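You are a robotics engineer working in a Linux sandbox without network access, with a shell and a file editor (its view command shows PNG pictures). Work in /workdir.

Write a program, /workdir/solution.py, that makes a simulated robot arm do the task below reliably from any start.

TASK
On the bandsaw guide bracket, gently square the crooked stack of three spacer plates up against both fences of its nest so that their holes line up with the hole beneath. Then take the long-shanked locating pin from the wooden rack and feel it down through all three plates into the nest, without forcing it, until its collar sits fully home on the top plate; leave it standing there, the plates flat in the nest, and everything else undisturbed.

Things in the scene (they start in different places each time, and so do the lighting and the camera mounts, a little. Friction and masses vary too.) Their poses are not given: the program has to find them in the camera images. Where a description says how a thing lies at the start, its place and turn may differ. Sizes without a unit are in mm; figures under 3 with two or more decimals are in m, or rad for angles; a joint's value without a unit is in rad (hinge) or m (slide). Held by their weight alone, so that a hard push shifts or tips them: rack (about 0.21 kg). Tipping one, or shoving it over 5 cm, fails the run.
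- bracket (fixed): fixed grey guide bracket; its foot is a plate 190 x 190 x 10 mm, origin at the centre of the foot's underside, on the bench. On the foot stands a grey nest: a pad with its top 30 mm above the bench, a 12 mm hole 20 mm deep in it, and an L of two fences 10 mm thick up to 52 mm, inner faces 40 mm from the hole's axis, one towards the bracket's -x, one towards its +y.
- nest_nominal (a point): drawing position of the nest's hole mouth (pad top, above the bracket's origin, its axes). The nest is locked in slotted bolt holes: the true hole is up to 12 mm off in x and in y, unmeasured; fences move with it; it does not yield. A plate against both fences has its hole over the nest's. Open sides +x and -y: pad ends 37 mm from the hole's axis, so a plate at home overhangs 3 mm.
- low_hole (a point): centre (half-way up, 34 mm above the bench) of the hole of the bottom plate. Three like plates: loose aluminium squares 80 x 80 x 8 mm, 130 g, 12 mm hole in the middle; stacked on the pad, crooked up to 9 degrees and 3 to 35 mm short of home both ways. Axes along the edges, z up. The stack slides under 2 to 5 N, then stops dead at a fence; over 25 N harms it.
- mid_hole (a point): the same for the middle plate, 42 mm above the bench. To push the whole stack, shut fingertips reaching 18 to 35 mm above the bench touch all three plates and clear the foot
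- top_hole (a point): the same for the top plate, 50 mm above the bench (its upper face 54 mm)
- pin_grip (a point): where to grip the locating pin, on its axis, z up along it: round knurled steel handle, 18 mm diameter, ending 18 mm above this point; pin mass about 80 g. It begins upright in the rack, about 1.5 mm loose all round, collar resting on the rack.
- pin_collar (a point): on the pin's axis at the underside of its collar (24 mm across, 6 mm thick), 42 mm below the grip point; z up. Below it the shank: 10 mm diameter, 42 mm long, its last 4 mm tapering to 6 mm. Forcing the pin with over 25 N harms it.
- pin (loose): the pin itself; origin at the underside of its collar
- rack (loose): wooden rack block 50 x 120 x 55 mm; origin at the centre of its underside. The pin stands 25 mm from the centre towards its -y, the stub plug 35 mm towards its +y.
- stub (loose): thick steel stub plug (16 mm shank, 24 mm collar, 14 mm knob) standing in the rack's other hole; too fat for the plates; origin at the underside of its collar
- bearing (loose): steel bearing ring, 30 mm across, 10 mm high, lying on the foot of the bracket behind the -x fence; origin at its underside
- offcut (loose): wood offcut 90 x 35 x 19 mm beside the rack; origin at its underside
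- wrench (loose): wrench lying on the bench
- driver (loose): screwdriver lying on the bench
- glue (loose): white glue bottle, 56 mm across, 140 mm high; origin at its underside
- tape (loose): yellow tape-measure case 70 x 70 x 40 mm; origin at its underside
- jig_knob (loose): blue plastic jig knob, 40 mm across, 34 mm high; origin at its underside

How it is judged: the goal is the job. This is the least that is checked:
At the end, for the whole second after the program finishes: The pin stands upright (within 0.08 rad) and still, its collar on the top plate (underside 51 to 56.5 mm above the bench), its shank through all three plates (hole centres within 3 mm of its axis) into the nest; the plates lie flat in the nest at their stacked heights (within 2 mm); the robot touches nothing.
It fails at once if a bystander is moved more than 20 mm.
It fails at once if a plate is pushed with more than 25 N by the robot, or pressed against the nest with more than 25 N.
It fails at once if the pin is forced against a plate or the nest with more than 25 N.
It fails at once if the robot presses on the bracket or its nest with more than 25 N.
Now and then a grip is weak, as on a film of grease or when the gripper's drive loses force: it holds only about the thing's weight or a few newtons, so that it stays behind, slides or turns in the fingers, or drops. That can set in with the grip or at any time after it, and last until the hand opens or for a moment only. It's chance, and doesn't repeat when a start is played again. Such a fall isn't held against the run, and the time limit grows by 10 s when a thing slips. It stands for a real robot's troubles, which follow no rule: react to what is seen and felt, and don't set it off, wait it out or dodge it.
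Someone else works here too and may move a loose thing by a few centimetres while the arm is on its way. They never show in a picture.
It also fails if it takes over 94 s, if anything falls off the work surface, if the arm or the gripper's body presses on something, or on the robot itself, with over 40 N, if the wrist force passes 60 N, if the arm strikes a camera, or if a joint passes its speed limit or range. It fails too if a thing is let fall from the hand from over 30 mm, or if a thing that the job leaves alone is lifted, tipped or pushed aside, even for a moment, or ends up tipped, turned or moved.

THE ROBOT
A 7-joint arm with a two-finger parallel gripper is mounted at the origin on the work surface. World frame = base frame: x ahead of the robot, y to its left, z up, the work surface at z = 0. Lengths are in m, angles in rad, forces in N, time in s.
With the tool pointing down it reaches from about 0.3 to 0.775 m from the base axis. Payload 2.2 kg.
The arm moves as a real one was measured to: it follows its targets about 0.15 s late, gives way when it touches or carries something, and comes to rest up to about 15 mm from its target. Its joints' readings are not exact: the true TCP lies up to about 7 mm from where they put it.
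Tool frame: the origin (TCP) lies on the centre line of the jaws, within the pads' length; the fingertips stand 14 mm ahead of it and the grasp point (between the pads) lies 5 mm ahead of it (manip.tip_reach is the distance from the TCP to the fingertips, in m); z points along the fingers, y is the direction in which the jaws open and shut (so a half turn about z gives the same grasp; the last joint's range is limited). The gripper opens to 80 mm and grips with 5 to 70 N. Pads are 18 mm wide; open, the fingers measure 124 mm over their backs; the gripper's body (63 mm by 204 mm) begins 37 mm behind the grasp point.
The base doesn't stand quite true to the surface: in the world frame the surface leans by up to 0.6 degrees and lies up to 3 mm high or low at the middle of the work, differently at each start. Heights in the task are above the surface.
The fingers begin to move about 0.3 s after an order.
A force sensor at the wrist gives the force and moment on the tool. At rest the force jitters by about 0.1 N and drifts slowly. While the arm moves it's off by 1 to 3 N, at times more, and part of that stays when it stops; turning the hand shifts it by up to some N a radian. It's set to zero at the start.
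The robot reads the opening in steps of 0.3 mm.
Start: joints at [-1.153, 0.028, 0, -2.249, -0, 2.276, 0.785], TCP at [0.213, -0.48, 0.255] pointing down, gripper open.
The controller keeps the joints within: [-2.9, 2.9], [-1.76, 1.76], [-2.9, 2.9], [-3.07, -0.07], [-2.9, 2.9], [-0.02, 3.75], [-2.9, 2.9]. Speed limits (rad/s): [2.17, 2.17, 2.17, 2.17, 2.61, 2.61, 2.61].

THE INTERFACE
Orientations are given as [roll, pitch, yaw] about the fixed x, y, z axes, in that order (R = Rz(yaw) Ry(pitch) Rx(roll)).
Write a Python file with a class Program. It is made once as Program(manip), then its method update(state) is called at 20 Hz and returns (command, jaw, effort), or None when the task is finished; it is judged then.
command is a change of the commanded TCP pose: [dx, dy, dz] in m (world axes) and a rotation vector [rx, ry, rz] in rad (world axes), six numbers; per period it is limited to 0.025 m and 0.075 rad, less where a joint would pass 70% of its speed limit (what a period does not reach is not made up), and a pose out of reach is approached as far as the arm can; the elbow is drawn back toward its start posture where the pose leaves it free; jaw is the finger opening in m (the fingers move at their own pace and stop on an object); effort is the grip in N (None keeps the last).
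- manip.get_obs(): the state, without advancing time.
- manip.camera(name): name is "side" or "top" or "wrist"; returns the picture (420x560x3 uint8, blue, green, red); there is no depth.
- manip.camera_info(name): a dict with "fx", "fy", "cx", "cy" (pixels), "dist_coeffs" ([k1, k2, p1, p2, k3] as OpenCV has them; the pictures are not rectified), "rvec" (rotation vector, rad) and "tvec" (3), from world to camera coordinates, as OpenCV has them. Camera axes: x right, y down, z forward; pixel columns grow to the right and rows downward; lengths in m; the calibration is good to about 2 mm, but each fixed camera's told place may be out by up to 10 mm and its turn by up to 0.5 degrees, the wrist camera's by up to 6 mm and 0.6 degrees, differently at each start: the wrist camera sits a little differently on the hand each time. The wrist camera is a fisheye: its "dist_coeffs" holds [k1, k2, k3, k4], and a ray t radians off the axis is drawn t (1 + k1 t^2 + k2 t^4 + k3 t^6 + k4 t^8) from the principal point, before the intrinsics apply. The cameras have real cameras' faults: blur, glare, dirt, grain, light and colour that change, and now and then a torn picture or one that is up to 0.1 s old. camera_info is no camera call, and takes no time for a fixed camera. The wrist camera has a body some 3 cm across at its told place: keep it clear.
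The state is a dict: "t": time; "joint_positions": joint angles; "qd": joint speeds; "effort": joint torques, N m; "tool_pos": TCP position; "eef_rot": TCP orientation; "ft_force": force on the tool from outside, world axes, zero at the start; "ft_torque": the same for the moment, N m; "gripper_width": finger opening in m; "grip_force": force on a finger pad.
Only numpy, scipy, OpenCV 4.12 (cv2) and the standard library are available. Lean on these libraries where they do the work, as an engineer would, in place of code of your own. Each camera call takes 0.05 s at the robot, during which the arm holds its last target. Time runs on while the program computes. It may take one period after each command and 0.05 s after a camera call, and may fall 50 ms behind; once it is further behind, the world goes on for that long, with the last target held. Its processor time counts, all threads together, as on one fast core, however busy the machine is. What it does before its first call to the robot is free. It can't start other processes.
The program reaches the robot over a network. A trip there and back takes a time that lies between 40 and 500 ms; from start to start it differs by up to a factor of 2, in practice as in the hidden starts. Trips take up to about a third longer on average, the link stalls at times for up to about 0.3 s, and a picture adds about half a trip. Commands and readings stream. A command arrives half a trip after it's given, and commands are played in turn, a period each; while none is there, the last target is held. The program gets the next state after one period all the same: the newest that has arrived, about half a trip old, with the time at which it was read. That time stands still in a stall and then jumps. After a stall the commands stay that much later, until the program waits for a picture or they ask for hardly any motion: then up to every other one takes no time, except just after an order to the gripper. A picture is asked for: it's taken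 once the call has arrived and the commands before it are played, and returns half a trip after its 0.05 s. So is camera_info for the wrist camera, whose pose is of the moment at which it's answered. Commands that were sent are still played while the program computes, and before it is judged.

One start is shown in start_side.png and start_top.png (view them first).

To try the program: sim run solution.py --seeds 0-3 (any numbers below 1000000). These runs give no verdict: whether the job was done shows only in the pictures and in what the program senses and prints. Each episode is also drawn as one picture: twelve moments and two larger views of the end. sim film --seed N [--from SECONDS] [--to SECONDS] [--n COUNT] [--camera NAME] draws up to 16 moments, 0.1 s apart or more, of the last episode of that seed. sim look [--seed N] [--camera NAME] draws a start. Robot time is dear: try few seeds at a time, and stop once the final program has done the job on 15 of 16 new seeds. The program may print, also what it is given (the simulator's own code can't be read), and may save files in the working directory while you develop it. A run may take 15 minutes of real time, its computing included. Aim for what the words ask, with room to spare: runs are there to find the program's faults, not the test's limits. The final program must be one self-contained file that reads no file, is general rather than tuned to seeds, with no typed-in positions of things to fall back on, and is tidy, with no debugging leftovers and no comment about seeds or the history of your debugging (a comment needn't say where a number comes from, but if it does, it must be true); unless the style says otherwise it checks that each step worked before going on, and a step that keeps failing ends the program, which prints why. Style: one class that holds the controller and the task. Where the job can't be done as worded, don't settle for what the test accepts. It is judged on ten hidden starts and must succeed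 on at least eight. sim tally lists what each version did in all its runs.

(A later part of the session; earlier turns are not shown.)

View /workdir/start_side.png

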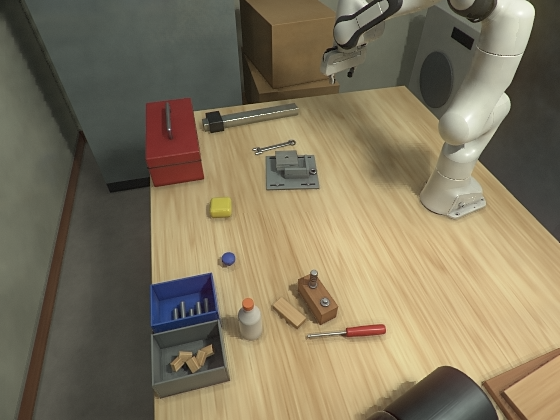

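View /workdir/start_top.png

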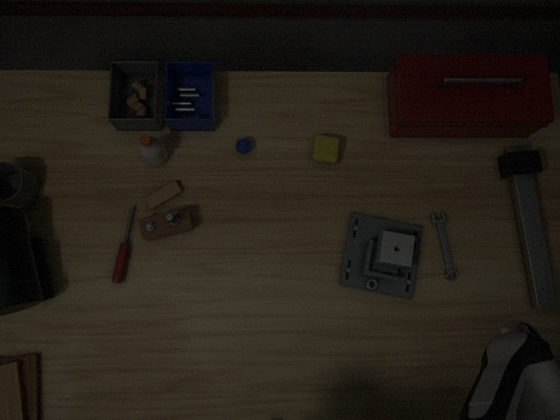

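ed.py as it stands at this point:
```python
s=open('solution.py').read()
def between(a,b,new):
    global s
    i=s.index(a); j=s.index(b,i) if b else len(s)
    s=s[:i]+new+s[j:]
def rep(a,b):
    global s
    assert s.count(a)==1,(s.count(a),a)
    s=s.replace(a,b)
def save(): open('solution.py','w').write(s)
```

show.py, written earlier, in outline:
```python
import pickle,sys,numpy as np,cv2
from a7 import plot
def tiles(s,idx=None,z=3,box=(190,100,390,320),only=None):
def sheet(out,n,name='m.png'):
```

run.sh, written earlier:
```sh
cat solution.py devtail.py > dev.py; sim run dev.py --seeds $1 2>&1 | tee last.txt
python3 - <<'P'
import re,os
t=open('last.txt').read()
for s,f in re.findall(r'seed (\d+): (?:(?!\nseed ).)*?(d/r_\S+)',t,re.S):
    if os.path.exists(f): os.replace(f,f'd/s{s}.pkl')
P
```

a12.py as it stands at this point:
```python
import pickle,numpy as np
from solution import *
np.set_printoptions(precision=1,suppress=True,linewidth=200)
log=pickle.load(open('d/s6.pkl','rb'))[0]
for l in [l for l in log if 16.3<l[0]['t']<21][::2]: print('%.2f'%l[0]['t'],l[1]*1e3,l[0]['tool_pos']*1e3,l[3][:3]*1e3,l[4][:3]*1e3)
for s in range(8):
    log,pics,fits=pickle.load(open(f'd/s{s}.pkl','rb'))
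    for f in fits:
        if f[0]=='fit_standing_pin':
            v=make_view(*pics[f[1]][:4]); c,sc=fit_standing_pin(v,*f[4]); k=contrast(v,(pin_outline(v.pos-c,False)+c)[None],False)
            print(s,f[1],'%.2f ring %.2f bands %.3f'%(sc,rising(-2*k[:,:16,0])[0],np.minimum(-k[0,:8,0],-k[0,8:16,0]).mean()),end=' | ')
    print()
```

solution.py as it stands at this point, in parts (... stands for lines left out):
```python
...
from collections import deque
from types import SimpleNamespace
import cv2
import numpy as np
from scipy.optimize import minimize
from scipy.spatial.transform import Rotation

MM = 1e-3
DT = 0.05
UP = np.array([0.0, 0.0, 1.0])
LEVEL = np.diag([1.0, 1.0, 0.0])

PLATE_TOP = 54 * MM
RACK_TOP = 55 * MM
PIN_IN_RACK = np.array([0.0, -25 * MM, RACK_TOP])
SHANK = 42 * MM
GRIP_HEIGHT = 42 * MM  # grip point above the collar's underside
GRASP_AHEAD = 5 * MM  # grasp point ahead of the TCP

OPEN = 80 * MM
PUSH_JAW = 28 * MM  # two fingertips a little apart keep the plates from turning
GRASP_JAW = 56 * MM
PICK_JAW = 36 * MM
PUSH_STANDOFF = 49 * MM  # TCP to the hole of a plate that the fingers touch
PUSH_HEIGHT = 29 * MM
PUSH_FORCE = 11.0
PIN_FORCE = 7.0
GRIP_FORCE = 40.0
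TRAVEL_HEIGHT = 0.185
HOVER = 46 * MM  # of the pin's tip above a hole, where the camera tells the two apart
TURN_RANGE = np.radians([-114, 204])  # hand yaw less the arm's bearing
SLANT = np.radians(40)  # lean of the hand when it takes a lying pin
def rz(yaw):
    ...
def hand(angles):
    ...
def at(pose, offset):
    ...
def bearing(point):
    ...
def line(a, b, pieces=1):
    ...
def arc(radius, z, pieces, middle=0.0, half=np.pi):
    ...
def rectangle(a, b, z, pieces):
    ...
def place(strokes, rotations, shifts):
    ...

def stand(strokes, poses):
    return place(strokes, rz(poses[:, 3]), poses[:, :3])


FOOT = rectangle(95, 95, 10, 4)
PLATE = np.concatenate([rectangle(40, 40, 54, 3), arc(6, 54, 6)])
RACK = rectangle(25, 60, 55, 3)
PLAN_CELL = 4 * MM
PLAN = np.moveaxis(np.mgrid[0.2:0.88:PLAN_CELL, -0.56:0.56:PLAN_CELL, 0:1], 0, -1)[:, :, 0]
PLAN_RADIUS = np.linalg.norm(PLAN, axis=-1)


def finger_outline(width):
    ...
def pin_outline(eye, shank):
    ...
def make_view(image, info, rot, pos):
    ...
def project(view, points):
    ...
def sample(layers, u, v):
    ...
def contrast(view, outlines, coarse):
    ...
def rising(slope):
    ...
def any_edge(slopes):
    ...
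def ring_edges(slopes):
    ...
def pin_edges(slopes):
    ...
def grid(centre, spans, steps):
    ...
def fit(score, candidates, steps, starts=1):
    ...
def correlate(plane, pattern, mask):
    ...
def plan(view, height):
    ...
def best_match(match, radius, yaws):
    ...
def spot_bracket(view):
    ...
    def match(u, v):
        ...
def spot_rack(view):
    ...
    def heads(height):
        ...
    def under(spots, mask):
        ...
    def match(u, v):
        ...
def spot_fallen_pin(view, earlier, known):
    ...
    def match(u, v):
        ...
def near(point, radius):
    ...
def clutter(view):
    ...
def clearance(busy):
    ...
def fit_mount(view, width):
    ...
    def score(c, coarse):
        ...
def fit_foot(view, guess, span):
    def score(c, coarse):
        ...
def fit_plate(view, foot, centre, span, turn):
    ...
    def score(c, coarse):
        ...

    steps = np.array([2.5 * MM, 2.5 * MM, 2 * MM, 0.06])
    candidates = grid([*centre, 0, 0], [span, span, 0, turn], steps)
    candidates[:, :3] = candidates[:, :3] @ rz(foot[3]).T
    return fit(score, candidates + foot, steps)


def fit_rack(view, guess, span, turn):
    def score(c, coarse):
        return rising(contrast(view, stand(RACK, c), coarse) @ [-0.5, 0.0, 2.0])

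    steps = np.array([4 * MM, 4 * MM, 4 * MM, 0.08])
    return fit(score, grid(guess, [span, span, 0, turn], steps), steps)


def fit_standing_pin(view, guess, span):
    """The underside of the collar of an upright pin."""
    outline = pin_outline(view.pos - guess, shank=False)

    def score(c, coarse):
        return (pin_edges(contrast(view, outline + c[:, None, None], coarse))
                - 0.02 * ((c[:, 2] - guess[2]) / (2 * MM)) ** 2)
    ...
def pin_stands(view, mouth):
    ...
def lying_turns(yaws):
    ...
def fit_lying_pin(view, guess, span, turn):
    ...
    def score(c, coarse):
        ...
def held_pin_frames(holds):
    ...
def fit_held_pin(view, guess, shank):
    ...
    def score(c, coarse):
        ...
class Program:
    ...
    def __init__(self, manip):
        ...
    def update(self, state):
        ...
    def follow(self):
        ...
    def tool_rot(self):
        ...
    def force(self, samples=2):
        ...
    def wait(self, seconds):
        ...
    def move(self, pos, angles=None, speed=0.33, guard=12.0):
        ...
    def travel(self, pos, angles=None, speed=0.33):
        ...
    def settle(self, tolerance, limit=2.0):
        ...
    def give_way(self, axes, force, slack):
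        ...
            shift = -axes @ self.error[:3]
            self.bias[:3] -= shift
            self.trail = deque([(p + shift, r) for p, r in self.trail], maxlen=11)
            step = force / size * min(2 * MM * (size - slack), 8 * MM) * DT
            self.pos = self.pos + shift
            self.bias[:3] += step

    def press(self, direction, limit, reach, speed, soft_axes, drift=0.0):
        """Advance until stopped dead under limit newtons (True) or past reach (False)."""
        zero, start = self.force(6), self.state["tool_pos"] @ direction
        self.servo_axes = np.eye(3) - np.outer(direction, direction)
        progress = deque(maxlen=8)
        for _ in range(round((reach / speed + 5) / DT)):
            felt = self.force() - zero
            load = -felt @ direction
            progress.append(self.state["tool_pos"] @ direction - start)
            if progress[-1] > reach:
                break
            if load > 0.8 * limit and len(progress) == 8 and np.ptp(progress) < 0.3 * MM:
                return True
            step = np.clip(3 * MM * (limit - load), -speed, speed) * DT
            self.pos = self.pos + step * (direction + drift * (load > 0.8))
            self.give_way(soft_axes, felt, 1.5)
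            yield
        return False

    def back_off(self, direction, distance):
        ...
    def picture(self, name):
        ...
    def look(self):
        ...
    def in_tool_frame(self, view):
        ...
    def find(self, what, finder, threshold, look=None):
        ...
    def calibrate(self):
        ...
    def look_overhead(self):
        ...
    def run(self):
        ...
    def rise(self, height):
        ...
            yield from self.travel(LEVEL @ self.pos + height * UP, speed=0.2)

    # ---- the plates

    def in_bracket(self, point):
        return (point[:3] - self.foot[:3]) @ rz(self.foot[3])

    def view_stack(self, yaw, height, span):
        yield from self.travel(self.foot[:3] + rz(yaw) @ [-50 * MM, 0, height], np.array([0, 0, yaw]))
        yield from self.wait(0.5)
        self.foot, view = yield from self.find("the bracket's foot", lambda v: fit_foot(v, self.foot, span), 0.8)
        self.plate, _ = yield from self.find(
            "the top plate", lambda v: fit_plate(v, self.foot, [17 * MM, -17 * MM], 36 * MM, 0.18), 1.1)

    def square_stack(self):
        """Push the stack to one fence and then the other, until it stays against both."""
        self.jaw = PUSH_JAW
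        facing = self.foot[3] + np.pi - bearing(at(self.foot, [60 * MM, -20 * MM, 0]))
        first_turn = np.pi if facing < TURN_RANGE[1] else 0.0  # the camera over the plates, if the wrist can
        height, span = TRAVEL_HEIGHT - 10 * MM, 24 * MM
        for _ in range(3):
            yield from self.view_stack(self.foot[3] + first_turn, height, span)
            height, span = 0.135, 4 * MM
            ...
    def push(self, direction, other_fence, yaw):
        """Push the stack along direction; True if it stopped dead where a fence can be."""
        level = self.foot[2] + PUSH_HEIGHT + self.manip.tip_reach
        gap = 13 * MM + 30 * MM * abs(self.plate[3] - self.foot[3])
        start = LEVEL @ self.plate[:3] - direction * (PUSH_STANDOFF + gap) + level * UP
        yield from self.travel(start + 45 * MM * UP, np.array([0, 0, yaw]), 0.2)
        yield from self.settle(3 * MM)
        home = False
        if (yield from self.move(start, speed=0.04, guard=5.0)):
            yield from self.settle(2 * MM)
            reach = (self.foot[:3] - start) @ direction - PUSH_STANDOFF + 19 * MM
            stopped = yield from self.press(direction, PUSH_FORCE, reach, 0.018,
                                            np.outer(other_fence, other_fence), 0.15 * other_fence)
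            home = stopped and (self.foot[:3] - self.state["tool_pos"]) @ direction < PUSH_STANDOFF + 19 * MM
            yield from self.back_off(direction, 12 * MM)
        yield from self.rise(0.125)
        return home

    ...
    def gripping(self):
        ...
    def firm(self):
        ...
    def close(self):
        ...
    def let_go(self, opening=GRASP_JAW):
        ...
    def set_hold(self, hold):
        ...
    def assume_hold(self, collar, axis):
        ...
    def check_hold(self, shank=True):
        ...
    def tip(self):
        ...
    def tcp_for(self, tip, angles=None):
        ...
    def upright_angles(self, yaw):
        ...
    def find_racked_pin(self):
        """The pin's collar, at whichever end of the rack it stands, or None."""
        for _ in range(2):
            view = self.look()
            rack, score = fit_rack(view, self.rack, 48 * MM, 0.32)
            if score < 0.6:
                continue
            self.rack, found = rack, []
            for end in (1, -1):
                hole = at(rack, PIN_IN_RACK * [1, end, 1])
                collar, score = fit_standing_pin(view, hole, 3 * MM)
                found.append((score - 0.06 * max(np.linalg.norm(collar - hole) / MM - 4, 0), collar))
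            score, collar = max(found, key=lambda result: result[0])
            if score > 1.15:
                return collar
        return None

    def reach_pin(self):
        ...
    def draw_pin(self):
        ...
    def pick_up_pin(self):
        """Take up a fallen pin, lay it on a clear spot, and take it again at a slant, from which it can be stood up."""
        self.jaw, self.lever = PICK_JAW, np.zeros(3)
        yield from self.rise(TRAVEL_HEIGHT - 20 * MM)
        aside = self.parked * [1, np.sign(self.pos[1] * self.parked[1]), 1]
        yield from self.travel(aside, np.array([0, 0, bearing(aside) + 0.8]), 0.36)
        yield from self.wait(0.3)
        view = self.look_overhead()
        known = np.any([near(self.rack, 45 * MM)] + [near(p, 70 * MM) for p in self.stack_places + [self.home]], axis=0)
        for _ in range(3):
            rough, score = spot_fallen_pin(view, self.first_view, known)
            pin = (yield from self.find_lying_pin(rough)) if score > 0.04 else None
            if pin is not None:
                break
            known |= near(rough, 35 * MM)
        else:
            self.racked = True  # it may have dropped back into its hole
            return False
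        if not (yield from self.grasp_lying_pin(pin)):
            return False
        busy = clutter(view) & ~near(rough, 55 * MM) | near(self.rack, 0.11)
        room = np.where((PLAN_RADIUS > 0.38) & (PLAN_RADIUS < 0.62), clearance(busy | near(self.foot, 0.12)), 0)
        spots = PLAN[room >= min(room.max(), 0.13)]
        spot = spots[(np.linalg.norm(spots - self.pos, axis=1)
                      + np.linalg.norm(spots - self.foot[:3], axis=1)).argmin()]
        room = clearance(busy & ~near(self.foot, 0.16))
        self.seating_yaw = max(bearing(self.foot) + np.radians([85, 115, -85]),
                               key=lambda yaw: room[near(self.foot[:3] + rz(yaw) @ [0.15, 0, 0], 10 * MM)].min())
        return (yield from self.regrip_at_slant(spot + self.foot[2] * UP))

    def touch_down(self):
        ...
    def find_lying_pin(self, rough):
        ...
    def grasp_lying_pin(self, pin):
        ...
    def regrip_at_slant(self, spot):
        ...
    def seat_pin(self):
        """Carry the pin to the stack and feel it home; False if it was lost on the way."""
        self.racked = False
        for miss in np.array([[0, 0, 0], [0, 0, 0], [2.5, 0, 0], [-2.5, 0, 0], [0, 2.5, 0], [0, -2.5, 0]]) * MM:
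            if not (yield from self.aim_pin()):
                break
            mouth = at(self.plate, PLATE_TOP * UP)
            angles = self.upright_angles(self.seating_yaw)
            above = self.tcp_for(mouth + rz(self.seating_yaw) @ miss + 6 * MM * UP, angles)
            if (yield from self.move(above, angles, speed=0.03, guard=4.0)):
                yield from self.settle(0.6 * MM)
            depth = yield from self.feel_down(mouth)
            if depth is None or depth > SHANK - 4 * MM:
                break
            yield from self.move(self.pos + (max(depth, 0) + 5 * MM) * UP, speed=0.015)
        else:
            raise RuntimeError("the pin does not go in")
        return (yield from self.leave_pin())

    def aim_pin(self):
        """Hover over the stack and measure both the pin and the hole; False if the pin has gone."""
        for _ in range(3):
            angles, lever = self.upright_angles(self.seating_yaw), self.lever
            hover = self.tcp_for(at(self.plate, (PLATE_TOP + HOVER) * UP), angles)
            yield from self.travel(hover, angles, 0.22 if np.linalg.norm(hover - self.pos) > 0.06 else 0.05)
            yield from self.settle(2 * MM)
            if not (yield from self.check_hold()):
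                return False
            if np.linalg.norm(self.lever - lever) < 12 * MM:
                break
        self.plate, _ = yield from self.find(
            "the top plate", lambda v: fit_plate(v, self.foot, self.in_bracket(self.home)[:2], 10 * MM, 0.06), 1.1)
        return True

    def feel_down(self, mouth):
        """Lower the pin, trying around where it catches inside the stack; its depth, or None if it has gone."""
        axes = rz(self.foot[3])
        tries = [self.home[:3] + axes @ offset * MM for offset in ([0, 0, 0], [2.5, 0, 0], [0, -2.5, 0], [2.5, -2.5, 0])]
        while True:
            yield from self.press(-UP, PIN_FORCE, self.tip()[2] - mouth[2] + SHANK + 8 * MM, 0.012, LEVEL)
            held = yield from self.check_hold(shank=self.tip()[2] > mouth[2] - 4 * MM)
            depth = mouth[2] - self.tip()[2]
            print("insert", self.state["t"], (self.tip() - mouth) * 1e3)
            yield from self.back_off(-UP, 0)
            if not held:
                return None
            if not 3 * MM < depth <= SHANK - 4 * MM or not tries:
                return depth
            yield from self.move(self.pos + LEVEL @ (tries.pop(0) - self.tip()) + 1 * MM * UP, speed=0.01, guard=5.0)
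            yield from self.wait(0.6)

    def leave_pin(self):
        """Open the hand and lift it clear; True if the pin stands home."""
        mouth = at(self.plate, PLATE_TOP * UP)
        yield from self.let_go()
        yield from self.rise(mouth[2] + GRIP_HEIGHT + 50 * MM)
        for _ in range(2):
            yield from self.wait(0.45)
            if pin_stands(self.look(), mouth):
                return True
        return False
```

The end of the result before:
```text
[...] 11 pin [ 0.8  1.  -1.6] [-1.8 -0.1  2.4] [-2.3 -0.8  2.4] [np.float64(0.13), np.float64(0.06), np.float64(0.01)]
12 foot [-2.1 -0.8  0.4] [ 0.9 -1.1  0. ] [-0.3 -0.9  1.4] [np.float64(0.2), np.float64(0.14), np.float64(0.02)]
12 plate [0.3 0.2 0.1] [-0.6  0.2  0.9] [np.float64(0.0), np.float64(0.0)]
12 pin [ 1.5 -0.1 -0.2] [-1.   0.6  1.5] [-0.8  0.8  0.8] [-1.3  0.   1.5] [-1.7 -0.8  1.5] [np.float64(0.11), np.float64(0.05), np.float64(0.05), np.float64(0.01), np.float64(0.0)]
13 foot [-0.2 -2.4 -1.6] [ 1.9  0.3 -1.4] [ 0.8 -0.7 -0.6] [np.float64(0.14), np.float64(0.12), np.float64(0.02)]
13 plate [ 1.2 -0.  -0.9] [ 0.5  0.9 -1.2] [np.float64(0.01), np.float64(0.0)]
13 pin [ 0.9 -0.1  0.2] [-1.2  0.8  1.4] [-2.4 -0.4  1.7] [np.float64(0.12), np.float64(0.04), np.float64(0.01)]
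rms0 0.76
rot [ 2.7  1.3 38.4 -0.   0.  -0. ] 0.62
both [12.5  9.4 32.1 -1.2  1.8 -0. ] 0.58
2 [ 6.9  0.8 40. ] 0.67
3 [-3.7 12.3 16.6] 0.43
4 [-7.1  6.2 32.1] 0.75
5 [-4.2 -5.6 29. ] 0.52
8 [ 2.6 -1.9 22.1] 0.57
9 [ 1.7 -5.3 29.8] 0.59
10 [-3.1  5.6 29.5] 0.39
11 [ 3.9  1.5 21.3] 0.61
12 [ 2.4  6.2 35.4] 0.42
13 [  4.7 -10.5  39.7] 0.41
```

```bash
cd /workdir; python3 - <<'E'
from ed import *
rep("RACK = rectangle(25, 60, 55, 3)","RACK = np.concatenate([rectangle(25, 60, 55, 3), rectangle(25, 60, 0, 3)])")
between('def fit_rack','    steps = np.array([4 * MM, 4 * MM, 4 * MM, 0.08])','''def fit_rack(view, guess, span, turn):
    """Brown meets the bench at the top edge of a hidden side, and at the bottom edge of a side in view."""
    def score(c, coarse):
        slopes = contrast(view, stand(RACK, c), coarse)
        eye = np.einsum("ci,cij->cj", view.pos - c[:, :3], rz(c[:, 3]))[:, :2]
        in_view = np.repeat(np.c_[eye, -eye] > np.array([25, 60, 25, 60]) * MM, 3, axis=1)
        top, bottom = np.split(slopes @ [-0.5, 0.0, 2.0], 2, axis=1)
        return 0.75 * rising(np.where(in_view, bottom, top)) + 0.25 * any_edge(slopes[:, :12])

''')
rep("fit_standing_pin(view, hole, 3 * MM)","fit_standing_pin(view, hole, 4.5 * MM)")
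rep('''    def press(self, direction, limit, reach, speed, soft_axes, drift=0.0):
        """Advance until stopped dead under limit newtons (True) or past reach (False)."""
''','''    def press(self, direction, limit, reach, speed, soft_axes, drift=0.0, lane=4 * MM):
        """Advance, more slowly while out of lane, until stopped dead by limit newtons (True) or past reach."""
''')
rep('''            step = np.clip(3 * MM * (limit - load), -speed, speed) * DT
''','''            pace = speed * max(1 - (np.linalg.norm(self.error[:3]) / lane) ** 2, 0.3)
            step = np.clip(3 * MM * (limit - load), -speed, pace) * DT
''')
rep("round((reach / speed + 5) / DT)","round((1.5 * reach / speed + 5) / DT)")
between('''            mouth = at(self.plate, PLATE_TOP * UP)
            angles = self.upright''','''            if depth is None or''','''            mouth = at(self.plate, PLATE_TOP * UP)
            aim = at(self.plate, miss + [-0.4 * MM, 0.4 * MM, 0])  # err toward the fences
            self.pos = self.pos + LEVEL @ (self.tcp_for(aim) - self.pos)
            depth = yield from self.feel_down(mouth)
''')
between('''        self.plate, _ = yield from self.find(
            "the top plate", lambda v: fit_plate(v, self.foot, self.in_bracket(self.home)''','    def feel_down','''        self.plate, _ = yield from self.find(
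            "the top plate", lambda v: fit_plate(v, self.foot, self.in_bracket(self.home)[:2], 10 * MM, 0.06), 1.1)
        angles = self.upright_angles(self.seating_yaw)
        low = self.tcp_for(at(self.plate, (PLATE_TOP + 22 * MM) * UP), angles)
        yield from self.move(low, angles, speed=0.025, guard=4.0)
        yield from self.wait(0.7)
        closer, _ = fit_plate(self.look(), self.foot, self.in_bracket(self.plate)[:2], 0, 0)
        if np.linalg.norm(closer[:3] - self.plate[:3]) < 3 * MM:
            self.plate = closer
        return True

''')
rep("SHANK + 8 * MM, 0.012, LEVEL)","SHANK + 8 * MM, 0.012, LEVEL,\n                                  lane=1.5 * MM)")
rep("            yield from self.move(self.pos + (max(depth, 0) + 5 * MM) * UP, speed=0.015)","            yield from self.move(self.pos + (max(depth, 0) + 6 * MM) * UP, speed=0.015)")
save()
E
cat > a14.py <<'E'
import pickle,numpy as np,time
from solution import *
np.set_printoptions(precision=1,suppress=True,linewidth=200)
rng=np.random.default_rng(0)
for s in range(14):
    log,pics,fits=pickle.load(open(f'd/s{s}.pkl','rb'))
    for f in [f for f in fits if f[0]=='fit_rack'][:3]:
        v=make_view(*pics[f[1]][:4]); t=time.time(); r,sc=fit_rack(v,f[4][0]+[*rng.uniform(-.03,.03,2),0,rng.uniform(-.2,.2)],.048,.32); t=time.time()-t
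        o=[]
        for e in (1,-1):
            h=at(r,PIN_IN_RACK*[1,e,1]); c,k=fit_standing_pin(v,h,.0045); d=np.linalg.norm(c-h)*1e3; o+=['%.2f(%.1f)'%(k-.06*max(d-4,0),d)]
        print(s,f[1],r*1e3,'%.2f'%sc,*o,'%.2f'%t)
E
python3 a14.py
```

```text
0 11 [ 464.1 -123.7   -1.   549.3] 1.83 1.65(0.4) 0.70(9.9) 0.16
0 12 [ 464.7 -122.     0.4  548.7] 1.86 1.85(0.5) 0.67(10.4) 0.14
1 11 [529.9 265.8  -1.   28.8] 1.81 1.47(1.1) 0.97(9.4) 0.16
1 12 [528.7 264.7  -1.6  21.7] 1.86 1.73(1.4) 0.85(8.5) 0.15
2 9 [ 569.2 -162.5   -2.2    5.5] 1.47 1.53(0.9) 0.56(10.0) 0.15
2 10 [ 567.1 -160.4   -3.4   12.3] 1.45 1.72(0.5) 0.71(3.8) 0.15
3 9 [612.8 195.4  -0.8  19.7] 1.22 1.59(1.0) 0.74(11.0) 0.15
3 10 [613.8 194.1  -1.1  20.4] 1.46 1.68(2.3) 0.68(5.5) 0.14
3 12 [612.6 194.7  -1.4  13.4] 1.28 1.60(1.6) 0.54(12.0) 0.16
4 9 [ 642.  -219.3    3.5 -643.4] 1.41 1.86(1.3) 0.96(10.0) 0.16
4 10 [ 640.8 -217.6    2.4 -646.1] 1.65 1.87(1.5) 0.62(10.1) 0.15
5 9 [ 528.   213.    -0.1 -174.6] 1.30 1.67(0.5) 1.00(10.4) 0.18
5 10 [ 526.4  213.3   -0.8 -154.2] 1.39 1.71(1.3) 0.98(6.5) 0.17
6 9 [577.8 -74.    2.2 106.9] 1.27 1.51(1.1) 0.74(9.2) 0.17
6 10 [577.8 -73.7   1.4 128.8] 1.34 1.61(1.0) 0.63(10.7) 0.18
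7 9 [473.1 214.    1.1 211. ] 1.49 1.51(0.9) 0.77(10.1) 0.16
7 10 [472.6 214.    0.3 216.2] 1.65 1.64(0.5) 0.57(10.5) 0.16
8 9 [ 654.  -152.4   -0.7  109.5] 1.47 1.89(1.2) 0.82(10.3) 0.16
8 10 [ 653.4 -151.5   -1.5   84.7] 1.49 1.92(1.3) 0.64(8.9) 0.14
9 9 [456.7  42.2  -1.6 531.7] 1.53 1.46(1.0) 0.56(10.1) 0.14
9 10 [454.7  42.9  -3.2 534.1] 1.62 1.64(0.9) 0.45(10.3) 0.14
10 9 [ 491.  -225.9   -1.   128.4] 1.86 1.71(0.6) 0.93(9.0) 0.15
10 10 [ 490.1 -225.    -0.9  131.8] 1.88 1.78(0.4) 0.91(6.2) 0.17
11 9 [ 405.5 -240.1   -3.6 -716.5] 1.66 1.67(1.4) 0.97(9.8) 0.17
11 10 [ 404.8 -237.4   -5.7 -724.4] 1.81 1.83(0.8) 0.63(10.1) 0.17
12 9 [488.9 226.4  -2.8 113.3] 1.93 1.75(0.7) 0.91(9.9) 0.16
12 10 [486.3 225.6  -3.1 121.7] 1.96 1.79(0.7) 0.66(6.3) 0.18
12 11 [486.6 225.8  -2.8 118.4] 2.04 1.80(0.9) 0.66(6.3) 0.15
13 9 [ 521.3  207.5    0.7 -362.3] 1.55 1.62(1.8) 0.90(10.0) 0.16
13 10 [ 518.   208.    -0.7 -372.2] 1.54 1.87(0.7) 0.75(9.7) 0.15
```

```bash
cd /workdir; cat > a15.py <<'E'
import pickle,glob,numpy as np,cv2
from solution import *
np.set_printoptions(precision=0,suppress=True,linewidth=200)
info=pickle.load(open(sorted(glob.glob('d/p0*'))[0],'rb'))['top'][1]; rot=Rotation.from_rotvec(info['rvec']).as_matrix().T
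def rect(p,x0,x1,y0,y1): return np.hypot(max(x0-p[0],0,p[0]-x1),max(y0-p[1],0,p[1]-y1))
rows=[]
for f in sorted(glob.glob('tops/*')):
    v=make_view(cv2.imread(f),info,rot,-rot@info['tvec']); B=spot_bracket(v)[0]; R=spot_rack(v)[0]
    P=plan(v,.135); o=cv2.GaussianBlur(P[...,2]-P[...,1],(0,0),1.2); ring=cv2.circle(np.zeros((15,15),'u1'),(7,7),7,1); o=o-cv2.dilate(o,ring); o[PLAN[...,1]<.2]=-9; o[near(R,.07)]=-9;o[PLAN[...,0]>.79]=-9
    b=PLAN[np.unravel_index(o.argmax(),o.shape)]
    loc=lambda p:(p[:3]-B[:3])@rz(B[3])*1e3
    def clear(p): return min(rect(p,0,143,-149,111),rect(p,-114,114,-145,0))
    inward=B[3]+np.pi-bearing(at(B,[.06,-.02,0]))<TURN_RANGE[1]
    q=loc(b); st=loc(at(R,[0,.035,0])); pn=loc(at(R,[0,-.025,0])); k=(b-at(R,[0,-.025,0]))@rz(R[3])*1e3
    red=plan(v,.11)[...,2]>.3; red[(PLAN[...,1]>-.2)|(PLAN[...,0]<.72)]=0; red[near(R,.09)]=0; red=cv2.morphologyEx(red.astype('u1'),cv2.MORPH_OPEN,np.ones((5,5)))>0
    T=[loc(p) for p in PLAN[red][::3]]
    tb=min([clear(p) for p in T]+[999]); cam=min([rect(p,120,207,-62,24) for p in T]+[999]) if not inward else 999
    rows.append((int(f[-7:-4]),*q[:2],clear(q)-28,rect(k,-32,32,-102,102)-15,min(clear(st)-7,clear(pn)-9),tb,cam,o.max()*100))
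rows=np.array(rows)
for c,n in ((3,'bottle/push'),(4,'bottle/pick'),(5,'rack/push'),(6,'toolbox/body'),(7,'toolbox/cam')): print(n); print(rows[rows[:,c].argsort()[:6]])
E
python3 a15.py
```

```text
bottle/push
[[ 69. 154.  -0. -17. 310. 162. 474. 999.  58.]
 [ 23. 167. 111.  -4. 292.  49. 430. 999.  40.]
 [ 41. 167.  84.  -4. 320.  61. 426. 999.  61.]
 [ 96. 167.  93.  -4. 319. 116. 360. 999.  70.]
 [ 68. 144. 139.   0. 499. 231. 354. 999.  76.]
 [ 34. 136. 141.   2. 316.  59. 470. 999.  62.]]
bottle/pick
[[ 74. 353. 543. 453.  24. 341. 137.  79.  23.]
 [ 72.  65. 556. 417.  34. 284. 236. 999.  30.]
 [ 63. 141. 368. 229.  36.  93. 112. 999.  46.]
 [ 58.  84. 507. 368.  38. 244. 129. 999.  78.]
 [ 40. -82. 538. 407.  42. 280.  16. 999.  63.]
 [ 87. -46. 566. 430.  60. 272.   0. 999.  77.]]
rack/push
[[ 47. 195. 292. 161. 349.   5. 274. 999.  48.]
 [ 84. 293. 104. 122. 375.  26. 328. 999.  64.]
 [  6. 202. 129.  34. 264.  26. 321. 999.  70.]
 [ 17. 122. 279. 140. 425.  30. 213. 999.  82.]
 [ 15.  70. 207.  68. 333.  33. 313. 999.  66.]
 [ 30.  98. 183.  44. 369.  46. 290. 999.  71.]]
toolbox/body
[[ 12.  -6. 516. 377. 215. 358.   0. 999.  61.]
 [ 31.  89. 433. 294.  85. 113.   0. 999.  76.]
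 [ 61. 228. 466. 337. 241. 186.   0.  36.  61.]
 [ 87. -46. 566. 430.  60. 272.   0. 999.  77.]
 [ 81. 135. 430. 291. 138. 243.   0. 999.  72.]
 [ 32.  43. 549. 410. 120. 386.   3. 999.  66.]]
toolbox/cam
[[ 35. 356. 480. 398. 200. 386.  17.  26.  85.]
 [ 61. 228. 466. 337. 241. 186.   0.  36.  61.]
 [  1. 392. 441. 385. 169. 365.  29.  37.  84.]
 [ 22. 231. 490. 361. 267. 141.  16.  38.  43.]
 [ 93. 214. 576. 442. 226. 226. 111.  47.  35.]
 [ 78. 300. 470. 364. 230. 334.  48.  69.  47.]]
```

```bash
cd /workdir; python3 - <<'E'
from ed import *
between('    def view_stack','    def push(','''    def view_stack(self, yaw, height, foot_span=0.0):
        """Find the top plate, and also the foot if it is uncertain by foot_span."""
        yield from self.travel(self.foot[:3] + rz(yaw) @ [-50 * MM, 0, height], np.array([0, 0, yaw]))
        yield from self.wait(0.5)
        if foot_span:
            self.foot, _ = yield from self.find("the bracket's foot", lambda v: fit_foot(v, self.foot, foot_span), 0.8)
        self.plate, _ = yield from self.find(
            "the top plate", lambda v: fit_plate(v, self.foot, [17 * MM, -17 * MM], 36 * MM, 0.18), 1.1)
        self.stack_places.append(self.plate)

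    def square_stack(self):
        """Push the stack to each fence in turn, until it stays against both."""
        self.jaw = PUSH_JAW
        facing = self.foot[3] + np.pi - bearing(at(self.foot, [60 * MM, -20 * MM, 0]))
        first_turn = np.pi if facing < TURN_RANGE[1] else 0.0  # the camera over the plates, if the wrist can
        yield from self.view_stack(self.foot[3] + first_turn, TRAVEL_HEIGHT - 10 * MM, 28 * MM)
        yield from self.view_stack(self.foot[3] + first_turn, 0.105)  # it may have been moved meanwhile
        against_other = False
        for count, (way, other, turn) in enumerate([([-1, 0, 0], [0, 1, 0], first_turn),
                                                    ([0, 1, 0], [-1, 0, 0], np.pi / 2)] * 2):
            if count:
                yield from self.view_stack(self.foot[3] + turn, 0.135, 4 * MM)
            before, axes = self.in_bracket(self.plate), rz(self.foot[3])
            against = yield from self.push(axes @ way, axes @ other, self.foot[3] + turn)
            if against and against_other:
                yield from self.view_stack(self.foot[3] + turn, 0.135, 4 * MM)
                after = self.in_bracket(self.plate)
                if ((before - after) @ other < 1.5 * MM and abs(after[:2]).max() < NEST_PLAY
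                        and abs(self.plate[3] - self.foot[3]) < 0.03):
                    return
            against_other = against
        raise RuntimeError("the stack will not square up against the fences")

''')
rep("- PUSH_STANDOFF + 19 * MM","- PUSH_STANDOFF + NEST_PLAY")
rep("< PUSH_STANDOFF + 19 * MM","< PUSH_STANDOFF + NEST_PLAY")
rep("reach = (self.foot[:3] - start) @ direction - PUSH_STANDOFF + NEST_PLAY","reach = (self.foot[:3] - start) @ direction - PUSH_STANDOFF + NEST_PLAY")
import ed
ed.s=ed.s.replace('''(self.foot[:3] - start) @ direction - PUSH_STANDOFF + NEST_PLAY''','''(self.foot[:3] - start) @ direction - PUSH_STANDOFF + NEST_PLAY''')
rep("RACK_TOP = 55 * MM\n","NEST_PLAY = 18 * MM  # how far off centre the nest may be, with room for errors of sight\nRACK_TOP = 55 * MM\n")
rep("for p in self.stack_places + [self.home]]","for p in self.stack_places]")
rep('''            print("insert", self.state["t"], (self.tip() - mouth) * 1e3)\n''','')
save()
E
cat >> devtail.py <<'E'
_P3=Program
class Program(_P3):
    def feel_down(s,mouth):
        d=yield from super().feel_down(mouth); print('  insert',s.state['t'],(s.tip()-mouth)*1e3,d); return d
    def push(s,*a):
        d=yield from super().push(*a); print('  push',s.state['t'],d); return d
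    def run(s):
        try: yield from super().run()
        finally: s.look_overhead()
E
cat > ends.py <<'E'
import sys
from show import *
out=[]
for s in sys.argv[1:]:
    log,pics,fits=pickle.load(open(f'd/s{s}.pkl','rb')); n=lambda im: np.clip(im*(120/np.median(im)),0,255).astype('u1')
    a,b=n(pics[0][0]),n(pics[-1][0]); g=lambda i: cv2.cvtColor(i,cv2.COLOR_BGR2GRAY)
    d=cv2.resize(np.dstack([g(a),g(a),g(b)])[90:330,80:500],None,fx=1.5,fy=1.5)
    w=cv2.resize(n(pics[-2][0])[150:330,220:370],None,fx=2,fy=2,interpolation=cv2.INTER_CUBIC); cv2.putText(d,s,(5,20),0,.8,(0,255,255),2); out.append(np.hstack([d,w]))
sheet(out,2)
E
sed -i 's/| tee last.txt/> last.txt/' run.sh; echo "grep -v -e fit_standing -e fit_foot -e spot_b -e 'd/r_' -e drawn -e printed -e fit_mount last.txt" >> run.sh
bash run.sh 69,23,87,61
```

```text
seed 69: ran (56.83 s, 1.97 s of it while the program computed)
  peaks (forces smoothed over 0.04 s; joint_speed as a share of its limit): {'wrist_N': 10.55, 'joint_speed': 0.46}
        0.3 spot_rack #1 [556. -76.   0.   0.] 0.88
        5.5 fit_plate #4 [584.8 256.3  -0.6 222.7] 2.04
        6.6 fit_plate #5 [583.6 257.7  -0.2 223.5] 1.83
      push 15.45 True
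       17.8 fit_plate #7 [557.1 255.4  -1.1 195.9] 1.85
      push 25.525 True
       26.5 fit_plate #9 [553.4 277.9  -0.8 194.2] 1.89
       29.4 fit_rack #10 [ 561.9  -84.4   -1.9 -130.2] 1.36
       31.3 fit_rack #11 [ 561.6  -83.8   -2.7 -129.8] 1.55
       38.0 fit_held_pin #13 [-2.3  0.2  0.6 -1.6  3.1] 1.60
       39.9 fit_held_pin #14 [-2.6  0.3  0.9  3.8  5.3] 1.75
       43.5 fit_held_pin #15 [-2.9  0.4  1.4  6.4  5.5] 1.52
       43.7 fit_plate #16 [554.1 277.1  -2.5 191.3] 1.64
       46.0 fit_plate #17 [554.3 277.9  -1.8 195. ] 1.50
       52.9 fit_held_pin #18 [-3.   0.3  1.9 11.3 24. ] 1.31
      insert 53.3917 [  0.7   0.9 -42.3] 0.042365878753953
    The pin is home at 55.3 s.
seed 23: ran (59.42 s, 2.02 s of it while the program computed)
  peaks (forces smoothed over 0.04 s; joint_speed as a share of its limit): {'wrist_N': 12.52, 'joint_speed': 0.49}
        0.4 spot_rack #1 [ 468.   -28.     0.  -174.5] 0.92
        5.2 fit_plate #4 [ 557.6  166.4    2.3 -300.5] 2.29
        6.5 fit_plate #5 [ 556.5  168.2    3.3 -298.1] 1.63
      push 15.8 True
       18.4 fit_plate #7 [ 535.7  175.6    1.1 -304.3] 1.99
      push 26.475 True
       27.6 fit_plate #9 [ 542.7  196.4    0.5 -298.2] 2.00
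       30.2 fit_rack #10 [ 472.7  -29.5    0.9 -204.9] 1.60
       32.2 fit_rack #11 [ 471.5  -28.     0.  -215.4] 1.81
       40.1 fit_held_pin #13 [-0.6  0.1 -0.5 -3.8  0.1] 1.76
       42.0 fit_held_pin #14 [-0.8  0.1 -0.4 -4.3 -7.1] 1.83
       45.5 fit_held_pin #15 [-0.8  0.2 -0.3 -4.3 -3.7] 1.78
       45.8 fit_plate #16 [ 543.1  195.    -0.5 -297.7] 1.94
       48.1 fit_plate #17 [ 543.3  196.     0.1 -296.1] 1.78
       55.2 fit_held_pin #18 [-0.6 -0.  -0.3 -1.8  7. ] 1.56
      insert 55.8667 [  0.8   0.9 -41.9] 0.041976393048953814
    The pin is home at 57.8 s.
seed 87: ran (56.94 s, 2.01 s of it while the program computed)
  peaks (forces smoothed over 0.04 s; joint_speed as a share of its limit): {'wrist_N': 10.66, 'joint_speed': 0.52}
        0.4 spot_rack #1 [624.  256.    0.  349.1] 0.87
        5.5 fit_plate #4 [ 643.1 -164.2   -2.6  -39. ] 2.13
        6.7 fit_plate #5 [ 642.7 -162.    -2.   -34.1] 2.01
      push 14.3833 True
       16.8 fit_plate #7 [ 633.8 -160.3   -1.4   -1.5] 1.96
      push 24.7 True
       25.7 fit_plate #9 [ 634.5 -150.2   -3.3   -4.2] 1.94
       28.7 fit_rack #10 [636.4 252.3  -3.2 142.4] 1.25
       30.7 fit_rack #11 [636.1 254.4  -5.5 190.9] 1.41
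       37.3 fit_held_pin #13 [-1.9  0.   1.2 -8.2  1.9] 1.88
       39.2 fit_held_pin #14 [ -1.6  -0.1   0.7 -16.8  -1.3] 1.98
       42.3 fit_held_pin #15 [ -1.8  -0.1   0.9 -17.2   0. ] 1.92
       42.7 fit_plate #16 [ 632.7 -150.5   -2.8   -7.3] 2.13
       44.9 fit_plate #17 [ 633.1 -149.8   -2.9   -0.9] 1.96
       53.0 fit_held_pin #18 [ -1.9   0.1   1.2 -15.6   1.6] 1.69
      insert 53.4833 [  0.3   0.4 -42.5] 0.04268402400552537
    The pin is home at 55.4 s.
seed 61: ran (57.11 s, 1.64 s of it while the program computed)
  peaks (forces smoothed over 0.04 s; joint_speed as a share of its limit): {'wrist_N': 10.89, 'joint_speed': 0.61}
        0.4 spot_rack #1 [ 460.    64.     0.  -174.5] 0.94
        3.2 fit_plate #4 [ 615.4 -251.8   -5.   134.4] 2.07
        4.4 fit_plate #5 [ 616.2 -249.8   -4.2  136.3] 1.95
      push 13.5333 True
       15.9 fit_plate #7 [ 588.4 -255.6   -5.2  184.3] 1.87
      push 24.8 True
       25.9 fit_plate #9 [ 584.5 -232.    -4.4  183.7] 2.02
       29.0 fit_rack #10 [ 463.6   64.3   -4.9 -142.3] 1.66
       31.1 fit_rack #11 [ 462.3   65.8   -6.  -126.3] 1.84
       37.9 fit_held_pin #13 [-0.5 -0.4 -0.3 -4.2  4.4] 1.79
       39.8 fit_held_pin #14 [-0.4 -0.3 -0.3 -5.7 -1.2] 1.90
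       43.4 fit_held_pin #15 [-0.3 -0.2 -0.4  0.9  0.8] 1.85
       43.8 fit_plate #16 [ 585.2 -232.6   -3.8  176.4] 2.07
       45.9 fit_plate #17 [ 585.7 -232.    -3.6  178.2] 2.03
       53.1 fit_held_pin #18 [-0.1 -0.  -0.4 -0.4  3.9] 1.58
      insert 53.6917 [ -0.1   0.1 -42.5] 0.04268635402685141
    The pin is home at 55.6 s.
4 run
```

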